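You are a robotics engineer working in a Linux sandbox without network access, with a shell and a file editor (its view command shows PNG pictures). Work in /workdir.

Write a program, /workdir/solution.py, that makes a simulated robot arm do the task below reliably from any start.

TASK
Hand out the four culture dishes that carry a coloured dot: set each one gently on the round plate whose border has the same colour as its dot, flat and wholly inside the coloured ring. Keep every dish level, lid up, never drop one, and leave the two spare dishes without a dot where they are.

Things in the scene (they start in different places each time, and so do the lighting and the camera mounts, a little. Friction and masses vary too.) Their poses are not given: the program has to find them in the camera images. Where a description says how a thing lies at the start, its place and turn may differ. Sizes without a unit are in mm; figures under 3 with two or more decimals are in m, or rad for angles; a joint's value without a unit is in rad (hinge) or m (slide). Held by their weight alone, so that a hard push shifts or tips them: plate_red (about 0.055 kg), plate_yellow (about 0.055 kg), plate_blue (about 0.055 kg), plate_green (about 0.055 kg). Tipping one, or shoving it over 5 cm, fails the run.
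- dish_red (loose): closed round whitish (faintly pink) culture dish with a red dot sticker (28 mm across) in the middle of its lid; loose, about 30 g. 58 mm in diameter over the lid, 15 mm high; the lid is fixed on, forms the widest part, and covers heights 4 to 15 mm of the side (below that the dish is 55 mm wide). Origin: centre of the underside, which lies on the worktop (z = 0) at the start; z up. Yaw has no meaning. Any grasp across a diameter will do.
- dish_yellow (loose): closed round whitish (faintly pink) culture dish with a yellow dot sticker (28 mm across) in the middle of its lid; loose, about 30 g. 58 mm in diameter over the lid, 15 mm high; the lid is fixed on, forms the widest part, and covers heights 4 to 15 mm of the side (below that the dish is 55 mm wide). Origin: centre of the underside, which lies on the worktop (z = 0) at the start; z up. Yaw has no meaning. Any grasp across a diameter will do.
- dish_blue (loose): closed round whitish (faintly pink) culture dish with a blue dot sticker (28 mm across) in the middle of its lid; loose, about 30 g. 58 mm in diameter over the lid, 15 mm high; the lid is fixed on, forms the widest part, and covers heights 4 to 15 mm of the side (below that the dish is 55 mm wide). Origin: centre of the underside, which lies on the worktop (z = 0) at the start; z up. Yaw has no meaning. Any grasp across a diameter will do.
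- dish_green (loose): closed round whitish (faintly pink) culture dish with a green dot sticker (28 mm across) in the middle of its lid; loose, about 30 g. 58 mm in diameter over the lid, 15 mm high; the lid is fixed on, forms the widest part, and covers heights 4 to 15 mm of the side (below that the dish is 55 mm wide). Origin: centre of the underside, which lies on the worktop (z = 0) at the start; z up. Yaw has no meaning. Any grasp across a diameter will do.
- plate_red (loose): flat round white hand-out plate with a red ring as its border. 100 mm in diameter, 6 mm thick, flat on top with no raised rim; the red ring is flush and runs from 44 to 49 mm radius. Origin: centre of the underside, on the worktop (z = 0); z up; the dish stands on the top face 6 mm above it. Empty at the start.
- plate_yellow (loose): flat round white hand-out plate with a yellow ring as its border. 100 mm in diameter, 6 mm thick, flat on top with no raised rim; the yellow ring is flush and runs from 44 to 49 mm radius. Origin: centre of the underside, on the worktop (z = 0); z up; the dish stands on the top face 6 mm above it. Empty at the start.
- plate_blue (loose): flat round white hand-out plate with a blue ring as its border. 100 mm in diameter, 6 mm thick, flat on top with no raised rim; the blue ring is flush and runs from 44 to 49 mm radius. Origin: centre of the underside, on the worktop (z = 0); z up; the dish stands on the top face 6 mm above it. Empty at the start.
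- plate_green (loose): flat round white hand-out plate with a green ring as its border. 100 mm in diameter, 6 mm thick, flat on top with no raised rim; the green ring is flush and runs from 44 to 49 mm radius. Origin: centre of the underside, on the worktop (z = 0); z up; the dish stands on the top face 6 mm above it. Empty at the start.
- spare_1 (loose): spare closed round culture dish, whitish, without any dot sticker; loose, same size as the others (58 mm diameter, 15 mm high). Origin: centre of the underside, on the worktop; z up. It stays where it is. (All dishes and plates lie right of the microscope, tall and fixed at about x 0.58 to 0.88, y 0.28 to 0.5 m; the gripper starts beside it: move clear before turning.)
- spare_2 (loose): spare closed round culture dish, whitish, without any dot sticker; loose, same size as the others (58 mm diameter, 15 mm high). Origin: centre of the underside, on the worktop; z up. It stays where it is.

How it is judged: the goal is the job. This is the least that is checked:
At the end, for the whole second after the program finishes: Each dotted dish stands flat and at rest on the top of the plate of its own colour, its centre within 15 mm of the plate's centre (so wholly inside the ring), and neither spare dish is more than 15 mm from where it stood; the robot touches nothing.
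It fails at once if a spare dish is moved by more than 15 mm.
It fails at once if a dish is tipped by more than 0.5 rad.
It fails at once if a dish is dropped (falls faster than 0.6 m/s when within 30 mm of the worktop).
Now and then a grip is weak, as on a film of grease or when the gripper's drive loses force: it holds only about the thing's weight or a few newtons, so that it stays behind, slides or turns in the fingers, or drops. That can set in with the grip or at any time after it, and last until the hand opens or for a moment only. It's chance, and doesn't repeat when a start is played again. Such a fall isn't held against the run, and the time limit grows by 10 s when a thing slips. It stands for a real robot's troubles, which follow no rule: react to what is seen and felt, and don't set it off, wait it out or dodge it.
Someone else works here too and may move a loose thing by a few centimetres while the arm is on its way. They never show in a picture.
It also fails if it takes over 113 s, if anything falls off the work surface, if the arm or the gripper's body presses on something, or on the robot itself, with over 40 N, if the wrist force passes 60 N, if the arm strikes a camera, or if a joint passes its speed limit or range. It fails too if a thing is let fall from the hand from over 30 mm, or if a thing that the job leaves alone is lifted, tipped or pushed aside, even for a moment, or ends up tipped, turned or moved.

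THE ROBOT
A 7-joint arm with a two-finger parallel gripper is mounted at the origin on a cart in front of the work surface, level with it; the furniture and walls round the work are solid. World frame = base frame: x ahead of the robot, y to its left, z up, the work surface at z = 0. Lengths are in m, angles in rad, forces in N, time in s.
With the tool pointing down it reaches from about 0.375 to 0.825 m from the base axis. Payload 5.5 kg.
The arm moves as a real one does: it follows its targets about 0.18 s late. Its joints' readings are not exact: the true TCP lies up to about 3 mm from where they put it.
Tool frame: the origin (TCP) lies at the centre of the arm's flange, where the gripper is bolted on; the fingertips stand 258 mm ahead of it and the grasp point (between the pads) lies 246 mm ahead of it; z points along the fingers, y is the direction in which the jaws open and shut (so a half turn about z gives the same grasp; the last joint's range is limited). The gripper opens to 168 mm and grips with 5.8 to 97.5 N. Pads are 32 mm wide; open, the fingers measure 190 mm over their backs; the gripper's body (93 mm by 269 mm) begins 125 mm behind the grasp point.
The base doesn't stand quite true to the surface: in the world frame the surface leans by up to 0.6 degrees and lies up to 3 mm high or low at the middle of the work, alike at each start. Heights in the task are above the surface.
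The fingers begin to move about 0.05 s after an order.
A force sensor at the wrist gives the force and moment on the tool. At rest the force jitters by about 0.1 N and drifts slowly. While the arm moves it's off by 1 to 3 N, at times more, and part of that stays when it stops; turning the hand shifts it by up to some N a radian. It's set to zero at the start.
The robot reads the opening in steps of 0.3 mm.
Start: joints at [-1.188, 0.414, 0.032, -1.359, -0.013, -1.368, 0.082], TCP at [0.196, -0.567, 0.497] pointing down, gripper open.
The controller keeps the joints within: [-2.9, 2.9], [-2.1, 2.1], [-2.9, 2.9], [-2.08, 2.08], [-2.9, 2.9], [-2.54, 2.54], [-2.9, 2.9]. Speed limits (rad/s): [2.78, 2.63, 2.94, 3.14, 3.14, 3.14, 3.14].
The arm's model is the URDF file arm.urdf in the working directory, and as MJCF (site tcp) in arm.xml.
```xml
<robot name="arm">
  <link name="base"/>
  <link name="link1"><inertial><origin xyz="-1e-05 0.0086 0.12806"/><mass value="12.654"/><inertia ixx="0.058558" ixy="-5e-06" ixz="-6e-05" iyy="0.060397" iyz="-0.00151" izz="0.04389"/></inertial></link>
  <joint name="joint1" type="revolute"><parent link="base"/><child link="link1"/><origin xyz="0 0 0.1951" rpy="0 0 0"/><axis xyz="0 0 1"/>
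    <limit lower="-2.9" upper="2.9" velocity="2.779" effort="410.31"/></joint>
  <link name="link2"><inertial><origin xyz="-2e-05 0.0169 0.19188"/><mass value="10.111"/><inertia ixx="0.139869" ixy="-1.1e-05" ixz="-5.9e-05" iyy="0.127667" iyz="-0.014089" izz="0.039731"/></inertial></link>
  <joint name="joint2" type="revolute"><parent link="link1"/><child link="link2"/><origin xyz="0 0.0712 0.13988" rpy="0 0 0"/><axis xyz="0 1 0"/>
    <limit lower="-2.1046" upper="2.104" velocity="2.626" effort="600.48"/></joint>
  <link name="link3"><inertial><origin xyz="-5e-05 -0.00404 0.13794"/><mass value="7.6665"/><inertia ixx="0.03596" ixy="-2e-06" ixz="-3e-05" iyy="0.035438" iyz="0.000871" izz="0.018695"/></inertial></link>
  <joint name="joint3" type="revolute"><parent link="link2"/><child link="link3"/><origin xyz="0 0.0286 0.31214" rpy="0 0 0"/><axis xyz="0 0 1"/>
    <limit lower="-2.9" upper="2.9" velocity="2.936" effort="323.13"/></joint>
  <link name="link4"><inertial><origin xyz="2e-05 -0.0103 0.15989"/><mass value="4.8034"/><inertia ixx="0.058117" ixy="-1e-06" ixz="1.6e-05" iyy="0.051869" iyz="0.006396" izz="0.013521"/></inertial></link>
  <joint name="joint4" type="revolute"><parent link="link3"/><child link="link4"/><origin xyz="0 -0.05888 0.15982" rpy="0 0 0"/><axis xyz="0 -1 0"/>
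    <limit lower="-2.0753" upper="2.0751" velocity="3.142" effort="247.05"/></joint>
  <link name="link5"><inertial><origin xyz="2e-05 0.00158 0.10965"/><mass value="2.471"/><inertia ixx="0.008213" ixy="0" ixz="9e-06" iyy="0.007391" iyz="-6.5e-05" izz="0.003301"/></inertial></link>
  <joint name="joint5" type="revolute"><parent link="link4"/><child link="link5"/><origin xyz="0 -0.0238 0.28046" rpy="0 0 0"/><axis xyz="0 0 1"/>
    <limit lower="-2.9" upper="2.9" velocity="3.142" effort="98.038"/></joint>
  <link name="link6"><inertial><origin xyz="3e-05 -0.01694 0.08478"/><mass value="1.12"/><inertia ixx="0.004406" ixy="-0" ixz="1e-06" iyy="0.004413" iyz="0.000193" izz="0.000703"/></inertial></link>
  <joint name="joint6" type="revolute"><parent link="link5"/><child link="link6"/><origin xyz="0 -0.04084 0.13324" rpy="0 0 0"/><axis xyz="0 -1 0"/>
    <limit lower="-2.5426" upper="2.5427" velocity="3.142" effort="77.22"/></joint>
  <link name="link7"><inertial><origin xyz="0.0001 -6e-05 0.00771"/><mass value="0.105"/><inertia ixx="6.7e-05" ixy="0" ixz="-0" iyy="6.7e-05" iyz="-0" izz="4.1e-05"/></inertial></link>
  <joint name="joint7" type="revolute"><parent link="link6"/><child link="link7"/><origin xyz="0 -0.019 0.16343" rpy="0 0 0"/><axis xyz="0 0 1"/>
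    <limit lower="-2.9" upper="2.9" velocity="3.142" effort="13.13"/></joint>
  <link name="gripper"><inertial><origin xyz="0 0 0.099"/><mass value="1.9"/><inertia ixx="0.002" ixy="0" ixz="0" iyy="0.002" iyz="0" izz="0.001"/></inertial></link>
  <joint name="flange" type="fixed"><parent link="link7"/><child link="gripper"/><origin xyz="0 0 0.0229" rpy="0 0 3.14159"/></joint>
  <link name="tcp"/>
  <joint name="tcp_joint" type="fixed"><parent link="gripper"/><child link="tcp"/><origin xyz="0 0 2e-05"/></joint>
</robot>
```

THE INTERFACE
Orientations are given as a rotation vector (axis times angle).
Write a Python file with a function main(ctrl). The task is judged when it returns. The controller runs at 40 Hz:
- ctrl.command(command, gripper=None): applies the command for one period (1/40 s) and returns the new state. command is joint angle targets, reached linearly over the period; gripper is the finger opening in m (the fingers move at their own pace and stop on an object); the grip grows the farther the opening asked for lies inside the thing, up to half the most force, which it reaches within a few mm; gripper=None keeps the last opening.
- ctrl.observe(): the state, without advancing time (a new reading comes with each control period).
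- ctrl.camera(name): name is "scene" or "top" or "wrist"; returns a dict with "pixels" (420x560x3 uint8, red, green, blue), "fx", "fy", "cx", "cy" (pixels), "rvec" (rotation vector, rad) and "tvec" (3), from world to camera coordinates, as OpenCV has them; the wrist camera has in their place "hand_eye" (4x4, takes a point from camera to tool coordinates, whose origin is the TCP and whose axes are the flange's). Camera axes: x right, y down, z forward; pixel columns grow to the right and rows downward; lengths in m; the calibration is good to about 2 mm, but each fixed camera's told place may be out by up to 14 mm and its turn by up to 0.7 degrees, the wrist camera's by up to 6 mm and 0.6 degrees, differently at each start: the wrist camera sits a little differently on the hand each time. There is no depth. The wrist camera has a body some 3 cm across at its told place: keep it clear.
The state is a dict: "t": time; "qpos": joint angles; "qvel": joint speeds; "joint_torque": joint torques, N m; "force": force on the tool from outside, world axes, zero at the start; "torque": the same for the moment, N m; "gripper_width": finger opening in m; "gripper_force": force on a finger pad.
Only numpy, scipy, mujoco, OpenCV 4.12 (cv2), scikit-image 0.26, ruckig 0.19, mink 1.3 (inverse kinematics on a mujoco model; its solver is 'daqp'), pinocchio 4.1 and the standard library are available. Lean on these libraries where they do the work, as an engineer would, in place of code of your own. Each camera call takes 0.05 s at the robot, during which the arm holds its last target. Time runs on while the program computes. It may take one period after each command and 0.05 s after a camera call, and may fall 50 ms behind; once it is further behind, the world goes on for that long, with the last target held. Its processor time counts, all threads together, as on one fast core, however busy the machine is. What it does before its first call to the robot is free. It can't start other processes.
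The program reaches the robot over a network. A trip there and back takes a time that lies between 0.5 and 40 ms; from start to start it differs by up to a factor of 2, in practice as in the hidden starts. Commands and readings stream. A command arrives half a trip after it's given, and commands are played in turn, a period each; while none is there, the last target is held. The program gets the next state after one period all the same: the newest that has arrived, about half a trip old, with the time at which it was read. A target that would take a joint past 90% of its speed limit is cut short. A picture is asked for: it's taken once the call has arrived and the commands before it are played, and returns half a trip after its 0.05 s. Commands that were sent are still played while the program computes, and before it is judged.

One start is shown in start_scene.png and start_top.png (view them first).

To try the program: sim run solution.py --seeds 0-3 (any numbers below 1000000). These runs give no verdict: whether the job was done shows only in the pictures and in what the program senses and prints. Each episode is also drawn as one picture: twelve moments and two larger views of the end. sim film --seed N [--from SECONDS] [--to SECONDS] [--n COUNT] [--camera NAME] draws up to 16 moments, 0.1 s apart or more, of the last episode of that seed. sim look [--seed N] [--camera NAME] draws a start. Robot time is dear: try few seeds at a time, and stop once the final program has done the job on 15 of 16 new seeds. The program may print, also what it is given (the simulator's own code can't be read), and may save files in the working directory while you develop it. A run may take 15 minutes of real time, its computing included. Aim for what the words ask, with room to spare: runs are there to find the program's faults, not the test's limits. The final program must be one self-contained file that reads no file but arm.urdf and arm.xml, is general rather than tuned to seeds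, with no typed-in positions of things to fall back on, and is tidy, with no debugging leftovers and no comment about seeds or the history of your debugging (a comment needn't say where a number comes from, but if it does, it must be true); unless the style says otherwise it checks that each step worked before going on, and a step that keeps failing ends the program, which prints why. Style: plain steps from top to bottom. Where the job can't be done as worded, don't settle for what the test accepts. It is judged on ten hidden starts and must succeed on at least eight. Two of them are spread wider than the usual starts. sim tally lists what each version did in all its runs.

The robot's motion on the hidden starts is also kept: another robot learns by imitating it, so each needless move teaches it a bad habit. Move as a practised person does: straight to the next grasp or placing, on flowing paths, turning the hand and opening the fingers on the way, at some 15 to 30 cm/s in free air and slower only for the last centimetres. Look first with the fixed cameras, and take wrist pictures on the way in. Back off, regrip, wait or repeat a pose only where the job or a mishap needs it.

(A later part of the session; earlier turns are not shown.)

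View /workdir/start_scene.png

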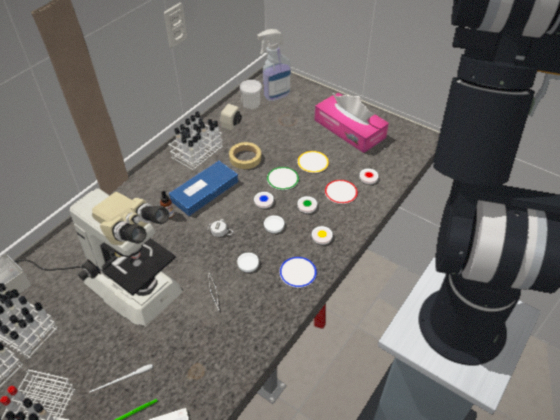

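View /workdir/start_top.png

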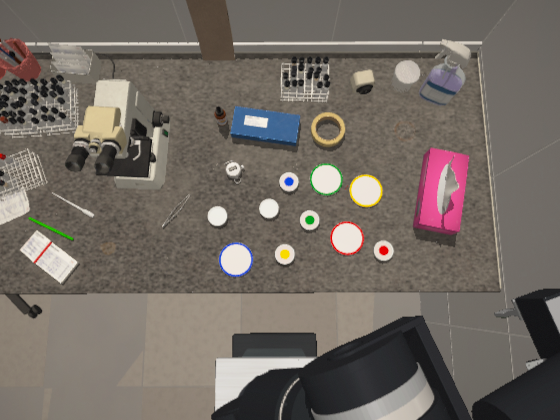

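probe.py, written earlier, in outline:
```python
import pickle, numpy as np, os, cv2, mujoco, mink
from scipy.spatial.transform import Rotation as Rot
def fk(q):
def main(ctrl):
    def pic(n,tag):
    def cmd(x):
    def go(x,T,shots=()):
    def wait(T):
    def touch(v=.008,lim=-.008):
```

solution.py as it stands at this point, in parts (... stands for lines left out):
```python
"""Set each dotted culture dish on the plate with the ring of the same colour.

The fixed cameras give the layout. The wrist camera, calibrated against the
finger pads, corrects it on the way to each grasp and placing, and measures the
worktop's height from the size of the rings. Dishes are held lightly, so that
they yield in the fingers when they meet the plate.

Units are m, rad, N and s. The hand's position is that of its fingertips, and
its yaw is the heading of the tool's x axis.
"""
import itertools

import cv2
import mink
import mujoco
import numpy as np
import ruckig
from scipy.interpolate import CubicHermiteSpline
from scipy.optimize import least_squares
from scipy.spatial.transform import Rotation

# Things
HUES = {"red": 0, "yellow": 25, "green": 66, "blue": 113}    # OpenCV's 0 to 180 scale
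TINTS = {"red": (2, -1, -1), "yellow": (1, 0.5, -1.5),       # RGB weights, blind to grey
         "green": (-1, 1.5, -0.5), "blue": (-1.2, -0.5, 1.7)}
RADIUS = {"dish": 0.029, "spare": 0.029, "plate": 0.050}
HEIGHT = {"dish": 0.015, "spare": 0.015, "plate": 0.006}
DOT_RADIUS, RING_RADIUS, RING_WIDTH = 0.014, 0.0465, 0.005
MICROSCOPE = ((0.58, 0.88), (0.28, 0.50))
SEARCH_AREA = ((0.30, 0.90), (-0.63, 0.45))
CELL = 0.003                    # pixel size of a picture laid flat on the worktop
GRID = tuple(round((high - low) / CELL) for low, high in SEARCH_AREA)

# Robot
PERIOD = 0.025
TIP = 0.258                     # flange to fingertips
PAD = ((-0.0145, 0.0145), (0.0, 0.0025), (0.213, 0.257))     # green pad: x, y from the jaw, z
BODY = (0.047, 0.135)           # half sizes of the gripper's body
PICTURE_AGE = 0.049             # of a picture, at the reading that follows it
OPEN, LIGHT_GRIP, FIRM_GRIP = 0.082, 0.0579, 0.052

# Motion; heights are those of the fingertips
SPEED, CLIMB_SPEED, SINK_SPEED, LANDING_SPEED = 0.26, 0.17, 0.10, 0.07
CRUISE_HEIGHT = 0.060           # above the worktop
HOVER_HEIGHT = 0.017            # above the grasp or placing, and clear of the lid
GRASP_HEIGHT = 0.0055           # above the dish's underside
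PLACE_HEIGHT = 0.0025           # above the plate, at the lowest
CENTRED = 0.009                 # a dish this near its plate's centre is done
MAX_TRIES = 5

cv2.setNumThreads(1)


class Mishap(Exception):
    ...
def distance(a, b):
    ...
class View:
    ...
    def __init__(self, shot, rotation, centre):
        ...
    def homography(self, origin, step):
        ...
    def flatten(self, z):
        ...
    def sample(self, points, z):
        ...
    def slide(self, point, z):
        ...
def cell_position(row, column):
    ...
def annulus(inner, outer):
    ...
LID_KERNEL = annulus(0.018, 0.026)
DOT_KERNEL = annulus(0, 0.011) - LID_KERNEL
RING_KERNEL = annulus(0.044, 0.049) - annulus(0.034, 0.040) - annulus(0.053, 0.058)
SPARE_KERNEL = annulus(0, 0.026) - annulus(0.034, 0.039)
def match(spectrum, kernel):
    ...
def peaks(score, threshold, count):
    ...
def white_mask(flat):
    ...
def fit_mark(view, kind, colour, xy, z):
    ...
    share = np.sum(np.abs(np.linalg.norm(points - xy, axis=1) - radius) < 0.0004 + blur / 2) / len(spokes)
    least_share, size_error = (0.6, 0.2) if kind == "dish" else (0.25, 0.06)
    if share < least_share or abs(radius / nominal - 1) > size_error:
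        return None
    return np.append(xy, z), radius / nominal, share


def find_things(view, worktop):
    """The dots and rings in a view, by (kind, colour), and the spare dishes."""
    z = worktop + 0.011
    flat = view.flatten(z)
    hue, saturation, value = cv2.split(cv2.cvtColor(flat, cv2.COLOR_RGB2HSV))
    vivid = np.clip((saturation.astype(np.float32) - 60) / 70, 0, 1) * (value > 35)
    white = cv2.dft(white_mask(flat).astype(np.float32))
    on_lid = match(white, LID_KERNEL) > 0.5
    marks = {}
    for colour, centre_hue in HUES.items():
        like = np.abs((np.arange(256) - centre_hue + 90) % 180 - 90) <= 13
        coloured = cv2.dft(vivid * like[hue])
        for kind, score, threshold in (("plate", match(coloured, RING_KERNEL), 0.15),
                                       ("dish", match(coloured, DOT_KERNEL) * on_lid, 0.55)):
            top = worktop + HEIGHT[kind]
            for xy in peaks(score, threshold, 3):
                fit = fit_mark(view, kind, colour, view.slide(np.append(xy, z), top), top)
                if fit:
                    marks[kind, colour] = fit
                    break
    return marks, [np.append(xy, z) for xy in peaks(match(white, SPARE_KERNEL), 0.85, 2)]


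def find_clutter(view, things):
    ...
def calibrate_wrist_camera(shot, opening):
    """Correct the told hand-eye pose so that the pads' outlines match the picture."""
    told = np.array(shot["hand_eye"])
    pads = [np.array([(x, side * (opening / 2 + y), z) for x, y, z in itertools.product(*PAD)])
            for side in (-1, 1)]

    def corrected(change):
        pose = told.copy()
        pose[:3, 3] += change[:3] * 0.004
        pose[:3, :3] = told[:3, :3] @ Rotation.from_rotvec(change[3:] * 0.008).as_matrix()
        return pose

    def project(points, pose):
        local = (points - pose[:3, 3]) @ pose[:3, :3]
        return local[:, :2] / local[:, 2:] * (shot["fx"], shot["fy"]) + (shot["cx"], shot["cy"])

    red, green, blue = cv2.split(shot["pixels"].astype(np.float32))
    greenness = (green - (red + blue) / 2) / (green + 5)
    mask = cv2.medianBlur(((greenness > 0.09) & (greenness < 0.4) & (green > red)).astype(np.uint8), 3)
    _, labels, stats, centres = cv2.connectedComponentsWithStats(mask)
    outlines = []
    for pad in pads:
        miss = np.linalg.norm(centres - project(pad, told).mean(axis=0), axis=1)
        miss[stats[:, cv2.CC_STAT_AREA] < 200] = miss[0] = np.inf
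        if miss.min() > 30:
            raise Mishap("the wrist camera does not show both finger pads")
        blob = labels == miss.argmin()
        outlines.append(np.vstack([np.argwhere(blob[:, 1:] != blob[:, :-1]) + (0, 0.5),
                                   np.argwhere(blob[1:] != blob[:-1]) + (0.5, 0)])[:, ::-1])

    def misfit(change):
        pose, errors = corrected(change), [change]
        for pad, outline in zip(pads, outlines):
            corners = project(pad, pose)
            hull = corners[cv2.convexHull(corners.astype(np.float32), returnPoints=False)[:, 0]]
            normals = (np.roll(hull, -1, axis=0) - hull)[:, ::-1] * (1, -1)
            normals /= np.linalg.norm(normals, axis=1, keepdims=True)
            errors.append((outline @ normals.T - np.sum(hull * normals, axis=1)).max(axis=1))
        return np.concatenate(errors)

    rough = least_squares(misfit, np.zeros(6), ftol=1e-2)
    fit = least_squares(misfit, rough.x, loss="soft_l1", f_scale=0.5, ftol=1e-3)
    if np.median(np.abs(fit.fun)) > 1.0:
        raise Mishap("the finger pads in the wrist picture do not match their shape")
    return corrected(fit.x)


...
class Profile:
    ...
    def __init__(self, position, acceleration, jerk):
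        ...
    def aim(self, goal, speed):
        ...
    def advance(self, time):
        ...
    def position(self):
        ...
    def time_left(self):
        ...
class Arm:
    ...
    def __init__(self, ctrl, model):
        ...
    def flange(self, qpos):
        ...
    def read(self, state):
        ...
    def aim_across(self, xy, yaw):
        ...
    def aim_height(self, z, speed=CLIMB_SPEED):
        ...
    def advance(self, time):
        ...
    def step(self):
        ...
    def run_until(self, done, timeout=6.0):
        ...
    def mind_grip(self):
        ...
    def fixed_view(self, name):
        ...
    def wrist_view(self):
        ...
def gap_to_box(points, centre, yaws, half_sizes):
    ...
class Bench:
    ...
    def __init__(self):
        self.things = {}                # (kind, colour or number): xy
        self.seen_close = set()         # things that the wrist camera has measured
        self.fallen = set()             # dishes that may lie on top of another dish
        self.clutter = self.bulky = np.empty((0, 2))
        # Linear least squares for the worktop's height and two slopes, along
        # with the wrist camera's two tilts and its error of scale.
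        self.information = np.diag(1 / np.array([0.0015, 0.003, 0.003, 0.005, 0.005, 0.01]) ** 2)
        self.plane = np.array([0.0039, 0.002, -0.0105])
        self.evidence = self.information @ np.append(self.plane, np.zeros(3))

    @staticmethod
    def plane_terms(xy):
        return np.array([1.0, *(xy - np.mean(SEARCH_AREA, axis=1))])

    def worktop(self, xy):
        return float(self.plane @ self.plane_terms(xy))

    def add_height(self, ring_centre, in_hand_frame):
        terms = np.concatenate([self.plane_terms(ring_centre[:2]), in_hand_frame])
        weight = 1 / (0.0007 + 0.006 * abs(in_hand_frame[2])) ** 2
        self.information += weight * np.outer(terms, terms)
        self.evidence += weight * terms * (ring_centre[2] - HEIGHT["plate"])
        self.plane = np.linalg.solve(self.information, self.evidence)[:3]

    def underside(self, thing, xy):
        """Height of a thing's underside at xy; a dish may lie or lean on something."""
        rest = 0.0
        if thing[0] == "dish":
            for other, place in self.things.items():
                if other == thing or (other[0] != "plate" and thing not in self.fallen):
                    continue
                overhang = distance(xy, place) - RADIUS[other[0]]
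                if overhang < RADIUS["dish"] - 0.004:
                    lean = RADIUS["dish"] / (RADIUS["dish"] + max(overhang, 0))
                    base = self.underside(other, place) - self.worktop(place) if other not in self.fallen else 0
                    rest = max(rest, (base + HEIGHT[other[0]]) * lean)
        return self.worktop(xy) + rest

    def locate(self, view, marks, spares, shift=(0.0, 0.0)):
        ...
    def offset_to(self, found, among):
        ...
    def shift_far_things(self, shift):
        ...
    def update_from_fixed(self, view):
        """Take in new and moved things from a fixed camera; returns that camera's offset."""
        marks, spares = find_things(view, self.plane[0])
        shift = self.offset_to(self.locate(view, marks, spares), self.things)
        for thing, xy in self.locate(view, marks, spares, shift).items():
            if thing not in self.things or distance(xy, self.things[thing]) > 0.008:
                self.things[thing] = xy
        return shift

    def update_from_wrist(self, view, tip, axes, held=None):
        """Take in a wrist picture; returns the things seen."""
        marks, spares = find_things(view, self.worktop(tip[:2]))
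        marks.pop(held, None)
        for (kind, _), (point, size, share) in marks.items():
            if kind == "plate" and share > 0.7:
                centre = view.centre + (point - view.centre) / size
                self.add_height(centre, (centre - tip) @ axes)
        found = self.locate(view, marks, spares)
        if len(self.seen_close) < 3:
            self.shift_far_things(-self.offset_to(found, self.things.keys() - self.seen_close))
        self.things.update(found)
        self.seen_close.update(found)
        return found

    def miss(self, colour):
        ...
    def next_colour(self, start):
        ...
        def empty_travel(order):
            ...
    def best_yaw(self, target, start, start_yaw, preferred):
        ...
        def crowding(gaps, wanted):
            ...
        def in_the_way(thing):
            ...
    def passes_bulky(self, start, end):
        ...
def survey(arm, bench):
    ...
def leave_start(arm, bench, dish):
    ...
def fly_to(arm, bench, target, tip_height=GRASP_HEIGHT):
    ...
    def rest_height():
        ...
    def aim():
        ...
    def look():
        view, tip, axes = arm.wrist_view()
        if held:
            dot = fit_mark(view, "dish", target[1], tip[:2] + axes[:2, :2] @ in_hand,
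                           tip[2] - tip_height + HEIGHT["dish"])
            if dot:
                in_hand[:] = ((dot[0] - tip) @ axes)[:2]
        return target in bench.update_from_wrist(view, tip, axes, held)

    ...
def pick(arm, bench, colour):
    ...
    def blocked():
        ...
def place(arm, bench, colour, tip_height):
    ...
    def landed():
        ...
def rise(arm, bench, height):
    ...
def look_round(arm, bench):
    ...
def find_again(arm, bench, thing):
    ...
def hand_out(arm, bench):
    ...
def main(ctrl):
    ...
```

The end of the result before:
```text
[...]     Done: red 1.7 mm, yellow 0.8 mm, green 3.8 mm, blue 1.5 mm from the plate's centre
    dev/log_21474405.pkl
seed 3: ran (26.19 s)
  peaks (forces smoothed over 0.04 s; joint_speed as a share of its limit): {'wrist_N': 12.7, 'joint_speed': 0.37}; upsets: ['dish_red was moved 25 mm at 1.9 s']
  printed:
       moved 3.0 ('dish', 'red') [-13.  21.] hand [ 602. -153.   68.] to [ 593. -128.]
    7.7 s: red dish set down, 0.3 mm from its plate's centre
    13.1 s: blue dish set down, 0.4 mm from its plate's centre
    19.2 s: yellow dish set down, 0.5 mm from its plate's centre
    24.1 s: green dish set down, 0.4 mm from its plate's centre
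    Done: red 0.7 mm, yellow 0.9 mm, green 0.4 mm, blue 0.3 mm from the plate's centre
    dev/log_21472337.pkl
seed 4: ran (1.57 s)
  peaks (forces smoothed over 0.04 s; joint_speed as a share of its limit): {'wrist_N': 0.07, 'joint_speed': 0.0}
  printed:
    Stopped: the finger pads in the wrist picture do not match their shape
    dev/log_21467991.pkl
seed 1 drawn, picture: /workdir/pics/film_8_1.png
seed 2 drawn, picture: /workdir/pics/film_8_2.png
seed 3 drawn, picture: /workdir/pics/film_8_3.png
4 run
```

```bash
cd /workdir; python dev/h.py dev/log_21472091.pkl dev/log_21474405.pkl dev/log_21472337.pkl | awk '/age|dev/ || ($3 ~ /h[56]/)'
python - <<'E'
import pickle,cv2,numpy as np
I=[]
for f in (21467991,21474405,21472337):
    d=pickle.load(open(f'dev/log_{f}.pkl','rb'));p=d['pics'][2]['cam']['pixels']
    r,g,b=cv2.split(p.astype('f'));gr=(g-(r+b)/2)/(g+5);m=cv2.medianBlur(((gr>.09)&(gr<.4)&(g>r)).astype('uint8'),3)
    a=np.clip(p[200:320,100:480,::-1]*1.8,0,255).astype('uint8')
    I.append(np.hstack([a,np.dstack([np.clip(gr[200:320,100:480]*800+80,0,255).astype('uint8')]*2+[m[200:320,100:480]*255])]))
cv2.imwrite('m.png',cv2.resize(np.vstack(I),None,fx=2.7,fy=2.7,interpolation=0))
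E
```

View /workdir/m.png

View /workdir/pics/film_8_1.png

```text
dev/log_21472091.pkl
6 red h67 vz1 tan 0.11 [14.17 29.34] dz [3.45 3.35 3.38]
7 yellow h66 vz-26 tan 0.35 [13.8 28.9] dz [-4.09 -0.97 -1.98]
13 blue h62 vz-1 tan 0.30 [13.94 28.99] dz [-1.31 -0.05 -0.46]
17 blue h67 vz22 tan 0.39 [14.09 29.55] dz [1.81 5.35 4.21]
19 green h62 vz-47 tan 0.31 [13.82 28.95] dz [-3.65 -0.5  -1.52]
age 60.336780606928855 [1.1  0.96 0.4 ] {0.083, 0.075} ring dz [1.29 1.67 1.26 1.67]
dev/log_21474405.pkl
2 blue h68 vz-25 tan 0.29 [13.58 28.69] dz [-8.83 -3.12 -4.95]
7 red h66 vz-28 tan 0.33 [13.56 28.87] dz [-9.2  -1.24 -3.78]
11 red h59 vz51 tan 0.37 [14.02 26.82] dz [  0.3 -22.7 -14.8]
12 green h63 vz-17 tan 0.29 [13.6  28.63] dz [-8.19 -3.66 -5.12]
16 yellow h69 vz1 tan 0.33 [13.71 28.75] dz [-6.07 -2.49 -3.64]
17 yellow h68 vz-19 tan 0.31 [13.67 28.79] dz [-6.82 -2.09 -3.61]
age 53.2559778645688 [0.56 0.34 0.92] {0.083} ring dz [ 0.35  0.42 -1.   -0.15]
dev/log_21472337.pkl
2 red h68 vz-36 tan 0.39 [13.61 28.78] dz [-8.1 -2.2 -4.1]
7 red h64 vz3 tan 0.24 [13.93 29.38] dz [-1.46  3.64  2.  ]
8 blue h66 vz-17 tan 0.32 [13.59 28.74] dz [-8.52 -2.55 -4.47]
13 yellow h66 vz-28 tan 0.28 [13.68 28.77] dz [-6.51 -2.22 -3.6 ]
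17 yellow h59 vz47 tan 0.29 [14.01 29.37] dz [0.26 3.49 2.45]
18 yellow h63 vz-19 tan 0.17 [14.06 27.54] dz [  1.21 -14.92  -9.47]
18 green h63 vz-19 tan 0.33 [13.68 28.7 ] dz [-6.51 -2.96 -4.11]
age 49.96238940730522 [0.21 0.31 0.47] {0.083} ring dz [-0.26 -0.   -0.58 -0.3 ]
```

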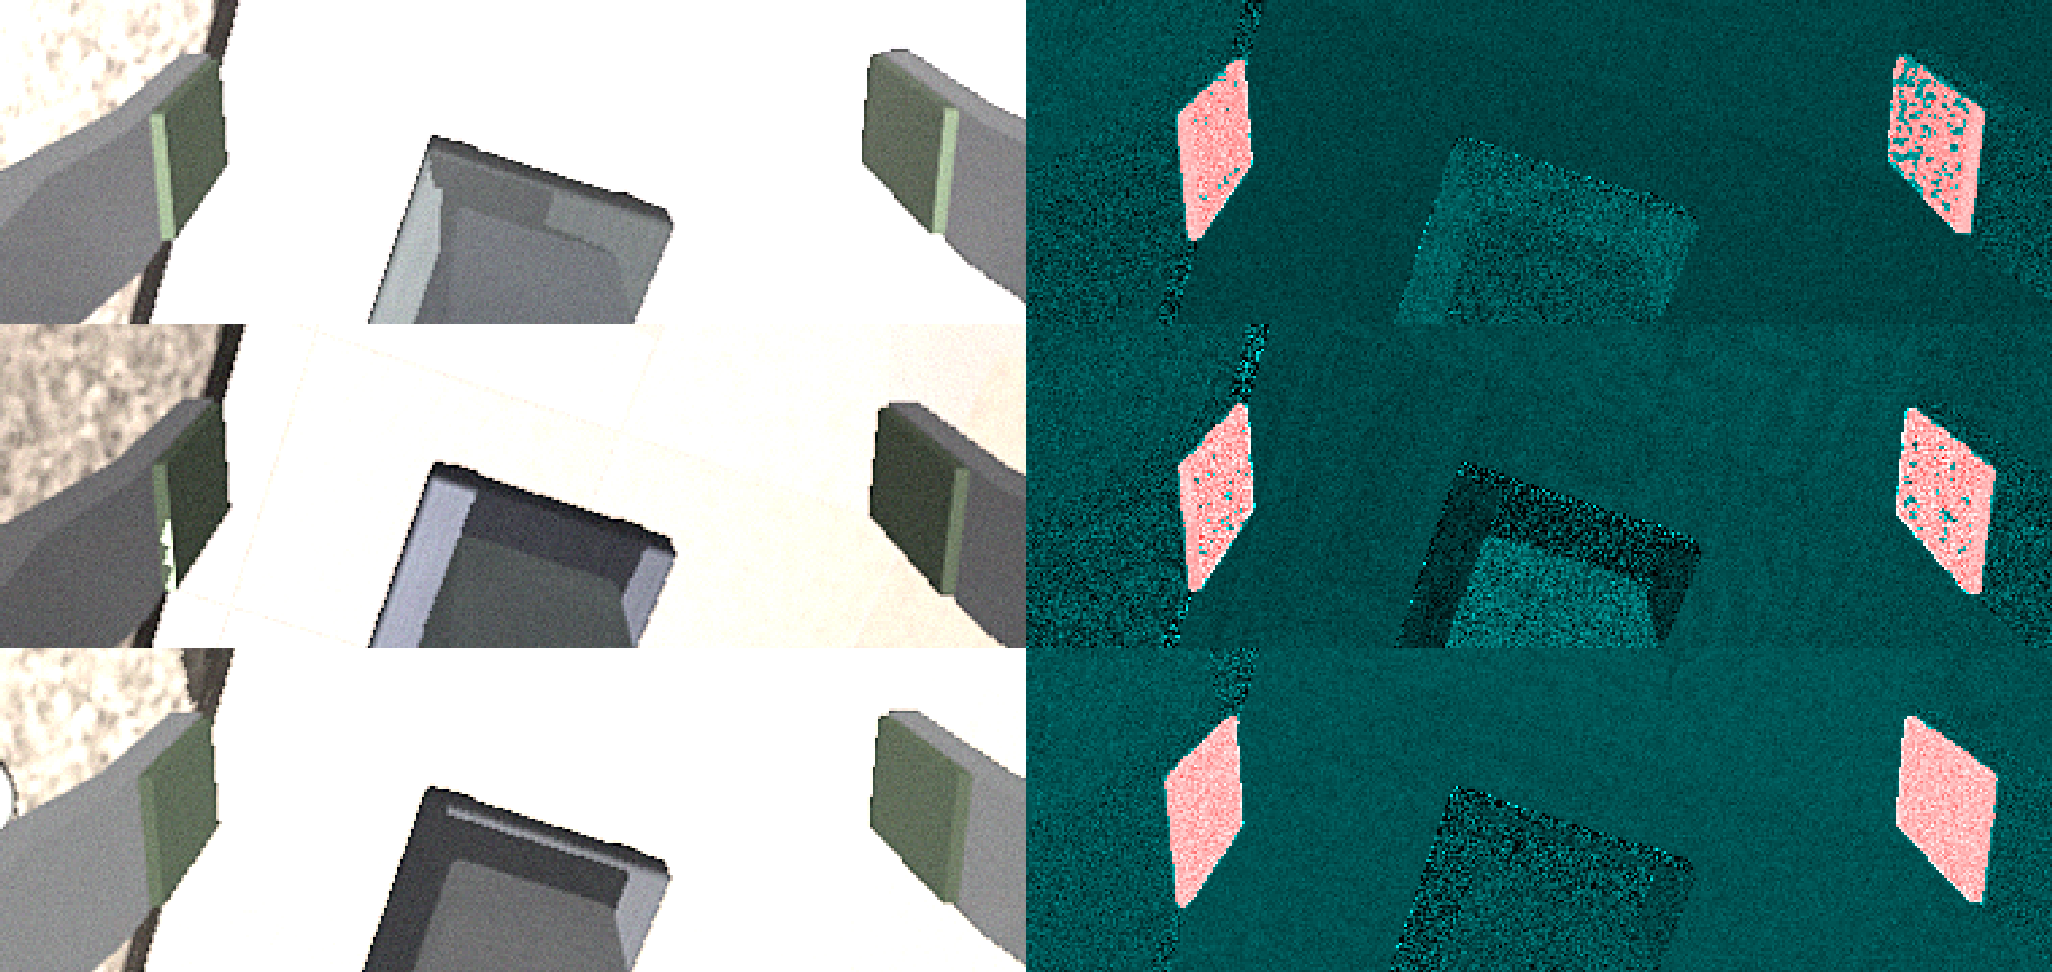

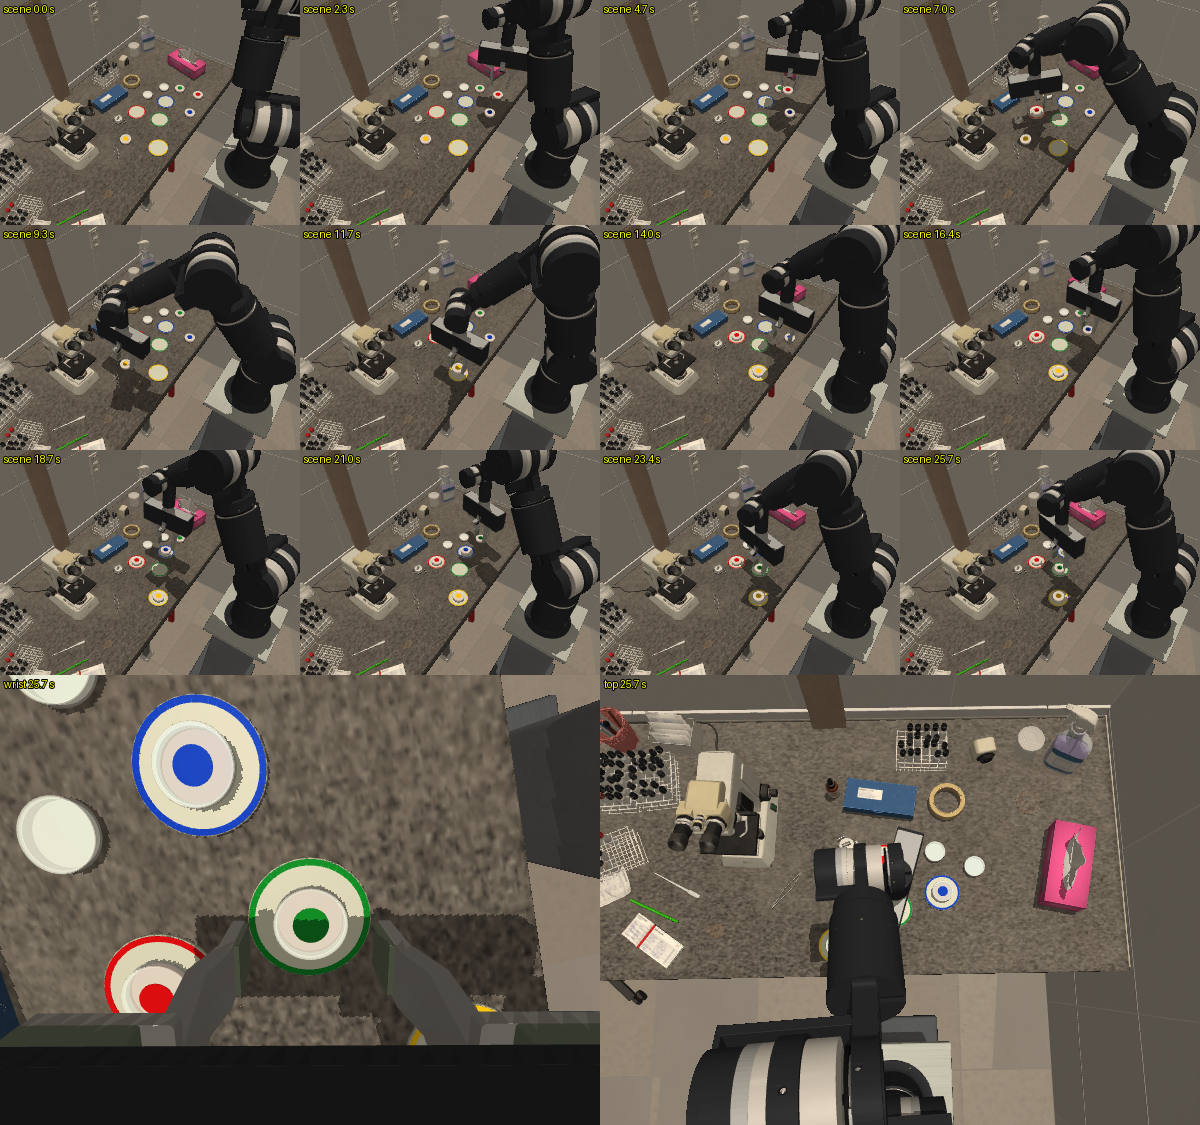

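```bash
cd /workdir; python - <<'E'
s=open('solution.py').read()
a=s.index('    red, green, blue = cv2.split(shot');b=s.index('    def misfit')
s=s[:a]+'''    red, green, blue = cv2.split(cv2.GaussianBlur(shot["pixels"].astype(np.float32), (0, 0), 0.8))
    greenness = np.clip(1000 * (green - (red + blue) / 2) / (green + 10) + 50, 0, 255).astype(np.uint8)
    outlines = []
    for pad in pads:
        corners = project(pad, told)
        (left, top), (right, bottom) = corners.min(axis=0).astype(int) - 18, corners.max(axis=0).astype(int) + 18
        _, mask = cv2.threshold(greenness[top:bottom, left:right], 0, 1, cv2.THRESH_OTSU)
        contours, _ = cv2.findContours(cv2.medianBlur(mask, 3), cv2.RETR_EXTERNAL, cv2.CHAIN_APPROX_NONE)
        if not contours:
            raise Mishap("the wrist camera does not show both finger pads")
        outlines.append(max(contours, key=cv2.contourArea)[:, 0] + (left, top))

'''+s[b:]
s=s.replace("""np.sum(hull * normals, axis=1)).max(axis=1))""","""np.sum(hull * normals, axis=1)).max(axis=1) + change[6])""")
s=s.replace("change[3:] * 0.008","change[3:6] * 0.008").replace("misfit, np.zeros(6)","misfit, np.zeros(7)")
s=s.replace("    def misfit(change):\n","    def misfit(change):\n        \"\"\"Six changes to the pose and one to the outlines' width, each held near zero.\"\"\"\n")
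open('solution.py','w').write(s)
E
cat > dev/i.py <<'E'
import sys,pickle,glob;sys.path.insert(0,'.')
import solution
from solution import *
np.set_printoptions(precision=2,suppress=True,linewidth=190)
L=solution.least_squares;last=[]
def ls(*a,**k):
    r=L(*a,**k);last[:]=[r];return r
solution.least_squares=ls
for f in sys.argv[1:]:
  d=pickle.load(open(f,'rb'));W=[p for p in d['pics'] if p['name']=='wrist'];c=W[0]['cam'];print(f,c['fx'],c['cx'],c['cy'])
  for k,p in enumerate(W[:9]):
    w=p['after']['gripper_width']
    if w!=p['before']['gripper_width'] or w<.07: continue
    try:H=calibrate_wrist_camera(p['cam'],w)
    except Mishap as e: print(k,e);continue
    print(k,round(w,4),(np.linalg.inv(H)@[0,0,.258,1])[:3]*1e3,last[0].x,np.median(abs(last[0].fun)).round(2))
E
python dev/i.py dev/log_*.pkl
```

```text
dev/log_21455278.pkl 359.94286471291656 284.1060554817998 206.08294876409713
0 0.1676 [ 13.02  29.6  249.52] [ 0.52 -1.12  0.71  0.73  1.05  0.45  0.38] 0.22
1 0.0819 [ 13.06  29.47 250.22] [ 0.65 -1.09  0.57  0.45  0.9  -0.11  0.09] 0.35
2 the finger pads in the wrist picture do not match their shape
6 the finger pads in the wrist picture do not match their shape
7 0.0819 [ 12.99  29.67 249.74] [ 0.63 -1.09  0.68  0.58  1.02  0.57  0.17] 0.24
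dev/log_21467991.pkl 359.94286471291656 284.1060554817998 206.08294876409713
0 0.1676 [ 11.83  23.74 254.01] [-0.5  -0.32 -0.71  0.47  0.04  0.64  0.35] 0.23
dev/log_21472091.pkl 359.94286471291656 284.1060554817998 206.08294876409713
0 0.1676 [  7.76  28.44 249.88] [0.51 0.43 0.62 0.19 0.55 0.21 0.26] 0.24
1 0.0819 [  7.7   28.9  249.53] [0.09 0.57 0.54 1.28 0.29 0.12 0.18] 0.25
2 0.0819 [  7.79  28.73 249.81] [ 0.4   0.68  0.58  0.57  0.   -0.02  0.1 ] 0.27
6 0.0819 [  7.73  28.81 250.21] [0.23 0.59 0.41 1.02 0.23 0.11 0.05] 0.26
7 0.0819 [  7.75  28.92 250.06] [0.13 0.6  0.41 1.28 0.2  0.16 0.09] 0.25
8 0.0819 [  7.75  28.75 250.24] [ 0.35  0.57  0.45  0.73  0.23 -0.08  0.07] 0.26
dev/log_21472337.pkl 359.94286471291656 284.1060554817998 206.08294876409713
0 0.1676 [ 11.61  26.32 247.89] [-0.21 -0.59  0.96  0.37  0.64  0.06  0.43] 0.24
1 0.0819 [ 11.81  26.36 248.18] [-0.08 -0.21  0.9   0.19 -0.18  0.48  0.18] 0.25
2 0.0819 [ 11.8   26.36 248.53] [-0.28 -0.25  0.74  0.67 -0.07  0.74  0.14] 0.26
3 0.0819 [ 11.72  26.46 248.45] [-0.15 -0.43  0.81  0.4   0.29  0.27  0.05] 0.23
7 0.0819 [ 11.83  26.41 248.44] [-0.18 -0.35  0.8   0.44  0.04  0.07  0.06] 0.24
8 0.0819 [ 11.73  26.65 248.46] [-0.34 -0.36  0.74  0.91  0.17  0.47  0.06] 0.24
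dev/log_21474405.pkl 359.94286471291656 284.1060554817998 206.08294876409713
0 0.1676 [ 13.1   29.88 251.85] [ 0.89 -0.63  0.18  0.33 -0.14 -0.9   0.41] 0.25
1 0.0819 [ 12.87  30.33 251.74] [ 0.86 -0.89  0.21  0.58  0.48 -1.02  0.08] 0.26
2 0.0819 [ 12.91  30.27 251.73] [ 0.8  -0.87  0.19  0.67  0.36 -1.52  0.11] 0.28
6 0.0819 [ 13.19  30.13 250.97] [ 0.59 -0.27  0.28  1.   -0.86 -0.56  0.47] 0.25
7 0.0819 [ 13.01  30.16 251.25] [ 0.67 -0.59  0.25  0.86 -0.15 -0.77  0.33] 0.25
```

```bash
cd /workdir; python - <<'E'
s=open('solution.py').read()
def rep(a,b):
    global s
    assert s.count(a)==1,a
    s=s.replace(a,b)
rep("PICTURE_AGE = 0.049 ","PICTURE_AGE = 0.051 ")
rep("GRASP_HEIGHT = 0.0055 ","GRASP_HEIGHT = 0.006  ")
rep("PLACE_HEIGHT = 0.0025 ","PLACE_HEIGHT = 0.003  ")
rep("""        self.plane = np.array([0.0039, 0.002, -0.0105])
        self.evidence = self.information @ np.append(self.plane, np.zeros(3))
""","""        self.evidence = np.zeros(6)
        self.plane = np.zeros(3)
""")
rep("[0.0015, 0.003, 0.003, 0.005, 0.005, 0.01]","[0.005, 0.01, 0.01, 0.005, 0.005, 0.01]")
rep("0.014, 0.0465, 0.005\n","0.014, 0.0465, 0.005\nLID_RADIUS = 0.02878            # as the translucent lid shows in wrist pictures\n")
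rep("def find_things(",'''def lid_size(view, centre):
    """A lid's size relative to the true one, or None if its edge is not clear on both sides.

    It is measured across the line of sight, where the dish's wall does not show.
    """
    towards = view.centre - centre
    fan = np.radians(np.arange(80, 120))
    angles = np.arctan2(towards[1], towards[0]) + np.concatenate([fan, -fan])
    spokes = np.column_stack([np.cos(angles), np.sin(angles)])
    step = 0.0001
    radii = LID_RADIUS + np.arange(-0.004, 0.004, step)
    grey = view.sample(centre[:2] + spokes[:, None] * radii[:, None], centre[2]).min(axis=2).astype(float)
    lid, ground = grey[:, :10].mean(axis=1, keepdims=True), grey[:, -10:].mean(axis=1, keepdims=True)
    on_lid = np.clip(((grey - ground) / np.maximum(lid - ground, 1) - 0.3) / 0.4, 0, 1)
    sides = np.median((radii[0] + (on_lid.sum(axis=1) - 0.5) * step).reshape(2, -1), axis=1)
    if np.mean(lid > ground + 25) < 0.8 or np.ptp(sides) > 0.0008:
        return None
    return sides.mean() / LID_RADIUS


def find_things(''')
a=s.index("    def add_height");b=s.index("    def underside")
s=s[:a]+'''    def worktop_doubt(self, xy):
        """Standard deviation of the worktop's height at xy."""
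        terms = np.append(self.plane_terms(xy), np.zeros(3))
        return np.sqrt(terms @ np.linalg.solve(self.information, terms))

    def add_height(self, point, from_hand):
        """Take in a point of the worktop, measured at this offset from the hand in tool axes."""
        terms = np.concatenate([self.plane_terms(point[:2]), from_hand])
        weight = 1 / (0.0005 + 0.006 * np.linalg.norm(from_hand)) ** 2
        self.information += weight * np.outer(terms, terms)
        self.evidence += weight * terms * point[2]
        self.plane = np.linalg.solve(self.information, self.evidence)[:3]

    def measure_worktop(self, view, marks, tip, axes):
        """Tell the worktop's height from the size of whole rings and of a lid below the hand."""
        for thing, (point, size, share) in marks.items():
            xy = point[:2]
            if thing[0] == "dish":
                flat_on_worktop = self.underside(thing, xy) == self.worktop(xy)
                size = lid_size(view, point) if flat_on_worktop and distance(xy, tip[:2]) < 0.06 else None
            if size and share > 0.7:
                centre = view.centre + (point - view.centre) / size
                ground = centre - (0, 0, HEIGHT[thing[0]])
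                if abs(ground[2] - self.worktop(xy)) < 0.003 + 3 * self.worktop_doubt(xy):
                    self.add_height(ground, (centre - tip) @ axes)

'''+s[b:]
a=s.index("        for (kind, _), (point, size, share) in marks");b=s.index("    def miss(")
s=s[:a]+'''        self.measure_worktop(view, marks, tip, axes)
        found = self.locate(view, marks, spares)
        if len(self.seen_close) < 3:
            self.shift_far_things(-self.offset_to(found, self.things.keys() - self.seen_close))
        for thing, xy in found.items():
            below_hand = distance(xy, tip[:2]) < 0.12
            if below_hand or thing not in self.seen_close or distance(xy, self.things[thing]) > MOVED:
                self.things[thing] = xy
        self.seen_close.update(found)
        return found

'''+s[b:]
rep("self.things[thing]) > 0.008:","self.things[thing]) > MOVED:")
rep("CENTRED = 0.009 ","MOVED = 0.010                   # a thing seen from afar counts as moved if it is this far out\nCENTRED = 0.009 ")
rep("        return target in bench.update_from_wrist(view, tip, axes, held)\n","        seen = bench.update_from_wrist(view, tip, axes, held)\n        return target in seen and bench.worktop_doubt(bench.things[target]) < 0.002\n")
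rep("worktop's height from the size of the rings. Dishes are held lightly, so that\nthey yield","worktop's height from the size of rings and lids. Dishes are held lightly, so\nthat they yield")
open('solution.py','w').write(s)
E
cat > dev/j.py <<'E'
import sys,pickle,time;sys.path.insert(0,'.')
from solution import *
from probe import fk
np.set_printoptions(precision=1,suppress=True,linewidth=190)
def fixed(c):
    R=Rotation.from_rotvec(c['rvec']).as_matrix().T;return View(c,R,-R@c['tvec'])
for f in sys.argv[1:]:
  d=pickle.load(open(f,'rb'));P=d['pics'];b=Bench()
  for p in P[:2]: b.update_from_fixed(fixed(p['cam']))
  H=calibrate_wrist_camera(P[2]['cam'],P[2]['after']['gripper_width']);out=[]
  for p in P[3:]:
    if p['name']!='wrist':continue
    bf,a=p['before'],p['after'];sp=CubicHermiteSpline([bf['t'],a['t']],[bf['qpos'],a['qpos']],[bf['qvel'],a['qvel']])
    tip,R=fk(sp(a['t']-PICTURE_AGE));v=View(p['cam'],R@H[:3,:3],tip-.258*R[:,2]+R@H[:3,3])
    held=min([k for k in b.things if k[0]=='dish'],key=lambda k:distance(b.things[k],last)) if a['gripper_force']>0 else None
    if not held: last=tip[:2]
    b.update_from_wrist(v,tip,R,held)
    out.append('%.1f(%.1f)'%((b.worktop(tip[:2])-(.0029-.0105*tip[1]+.002*(tip[0]-.55)))*1e3,b.worktop_doubt(tip[:2])*1e3))
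  print(f,' '.join(out))
E
python dev/j.py dev/log_*.pkl
cat > dev/k.py <<'E'
import sys,pickle;sys.path.insert(0,'.')
import numpy as np,cv2
from probe import fk
rows=[]
for f in sys.argv[1:]:
    d=pickle.load(open(f,'rb'));L=d['log'];t=np.array([l['t'] for l in L]);F=[fk(l['qpos']) for l in L];P=np.array([x[0] for x in F]);yaw=np.unwrap([np.arctan2(x[1][1,0],x[1][0,0]) for x in F])
    V=np.gradient(P,t,axis=0);im=np.full((330,2000,3),255,'uint8');T=max(t[-1],25)
    for y in range(0,330,50): cv2.line(im,(0,320-y),(2000,320-y),(220,220,220))
    for y,c in((np.linalg.norm(V,axis=1)*1e3,(255,0,0)),(P[:,2]*2e3,(0,150,0)),(np.array([l['force'][2] for l in L])*10,(0,0,255)),(np.degrees(yaw)+200,(0,150,255)),(np.array([l['gripper_force'] for l in L])*3,(150,150,150))):
        cv2.polylines(im,[np.c_[t/T*2000,320-y].astype('i')],False,c,1,16)
    for p in d['pics']: cv2.circle(im,(int(p['after']['t']/T*2000),10),3,0,-1)
    rows.append(im);Q=np.array([l['qc'] for l in L]);print(f,Q.min(0).round(2),Q.max(0).round(2),'tilt',max(np.arccos(-x[1][2,2]) for x in F).round(3))
cv2.imwrite('m.png',np.vstack(rows))
E
python dev/k.py dev/log_21472091.pkl dev/log_21474405.pkl dev/log_21472337.pkl
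```

View /workdir/m.png

```text
dev/log_21455278.pkl -2.0(2.8) 0.1(0.9) -0.3(1.0) -0.3(1.5) -1.7(0.5) -1.7(0.5) -1.4(0.6) -1.5(0.6) -1.7(0.8) -1.5(0.5) -1.2(0.5) -0.6(0.6) -1.2(0.4) -1.6(0.5) -1.7(0.4) -1.5(0.4) -0.7(0.4) -0.7(0.5) -0.1(0.7) 0.0(0.7)
dev/log_21467991.pkl 
dev/log_21472091.pkl -6.5(6.4) -1.9(1.0) -1.2(0.9) -0.8(1.1) -1.3(0.5) -0.9(0.7) -1.1(0.7) -1.8(0.5) -1.9(0.6) -2.0(0.8) -1.6(0.5) -1.5(0.5) -1.5(0.6) -1.4(0.5) -1.4(0.5) -1.4(0.4) -1.4(0.4) -1.3(0.5) -1.3(0.5) -1.4(0.3) -1.5(0.3) -1.5(0.3)
dev/log_21472337.pkl -1.5(1.2) -0.7(0.9) -1.1(0.5) -1.1(0.4) -0.8(0.7) -0.8(0.4) -0.6(0.5) -0.8(0.6) -1.1(0.6) -1.4(0.7) -0.8(0.4) -0.8(0.4) -0.8(0.5) -0.8(0.4) -0.8(0.6) -0.7(0.4) -0.7(0.4) -0.8(0.4) -0.8(0.4) -0.7(0.5) -0.6(0.3)
dev/log_21474405.pkl -1.1(3.1) -1.3(0.9) -1.2(0.8) -1.3(1.0) -1.6(0.5) -1.3(0.7) -0.2(0.7) -0.6(1.3) -0.7(1.8) -1.5(0.5) -1.3(0.4) -1.3(0.4) -1.2(0.4) -0.8(0.5) -0.7(0.6) -0.8(0.6) -0.8(0.5) -1.2(0.5) -1.5(0.6) -1.3(0.4)
dev/log_21472091.pkl [-1.19  0.25 -0.2  -2.06 -0.03 -1.37  0.08] [ 0.49  0.7   0.04 -1.36  0.12 -0.69  2.06] tilt 0.011
dev/log_21474405.pkl [-1.19  0.13 -0.16 -2.06 -0.03 -1.37 -0.18] [ 0.46  0.86  0.05 -1.14  0.1  -0.69  1.77] tilt 0.012
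dev/log_21472337.pkl [-1.19  0.29 -0.08 -2.06 -0.03 -1.37 -0.96] [ 0.57  0.79  0.04 -1.28  0.05 -0.68  0.91] tilt 0.01
```

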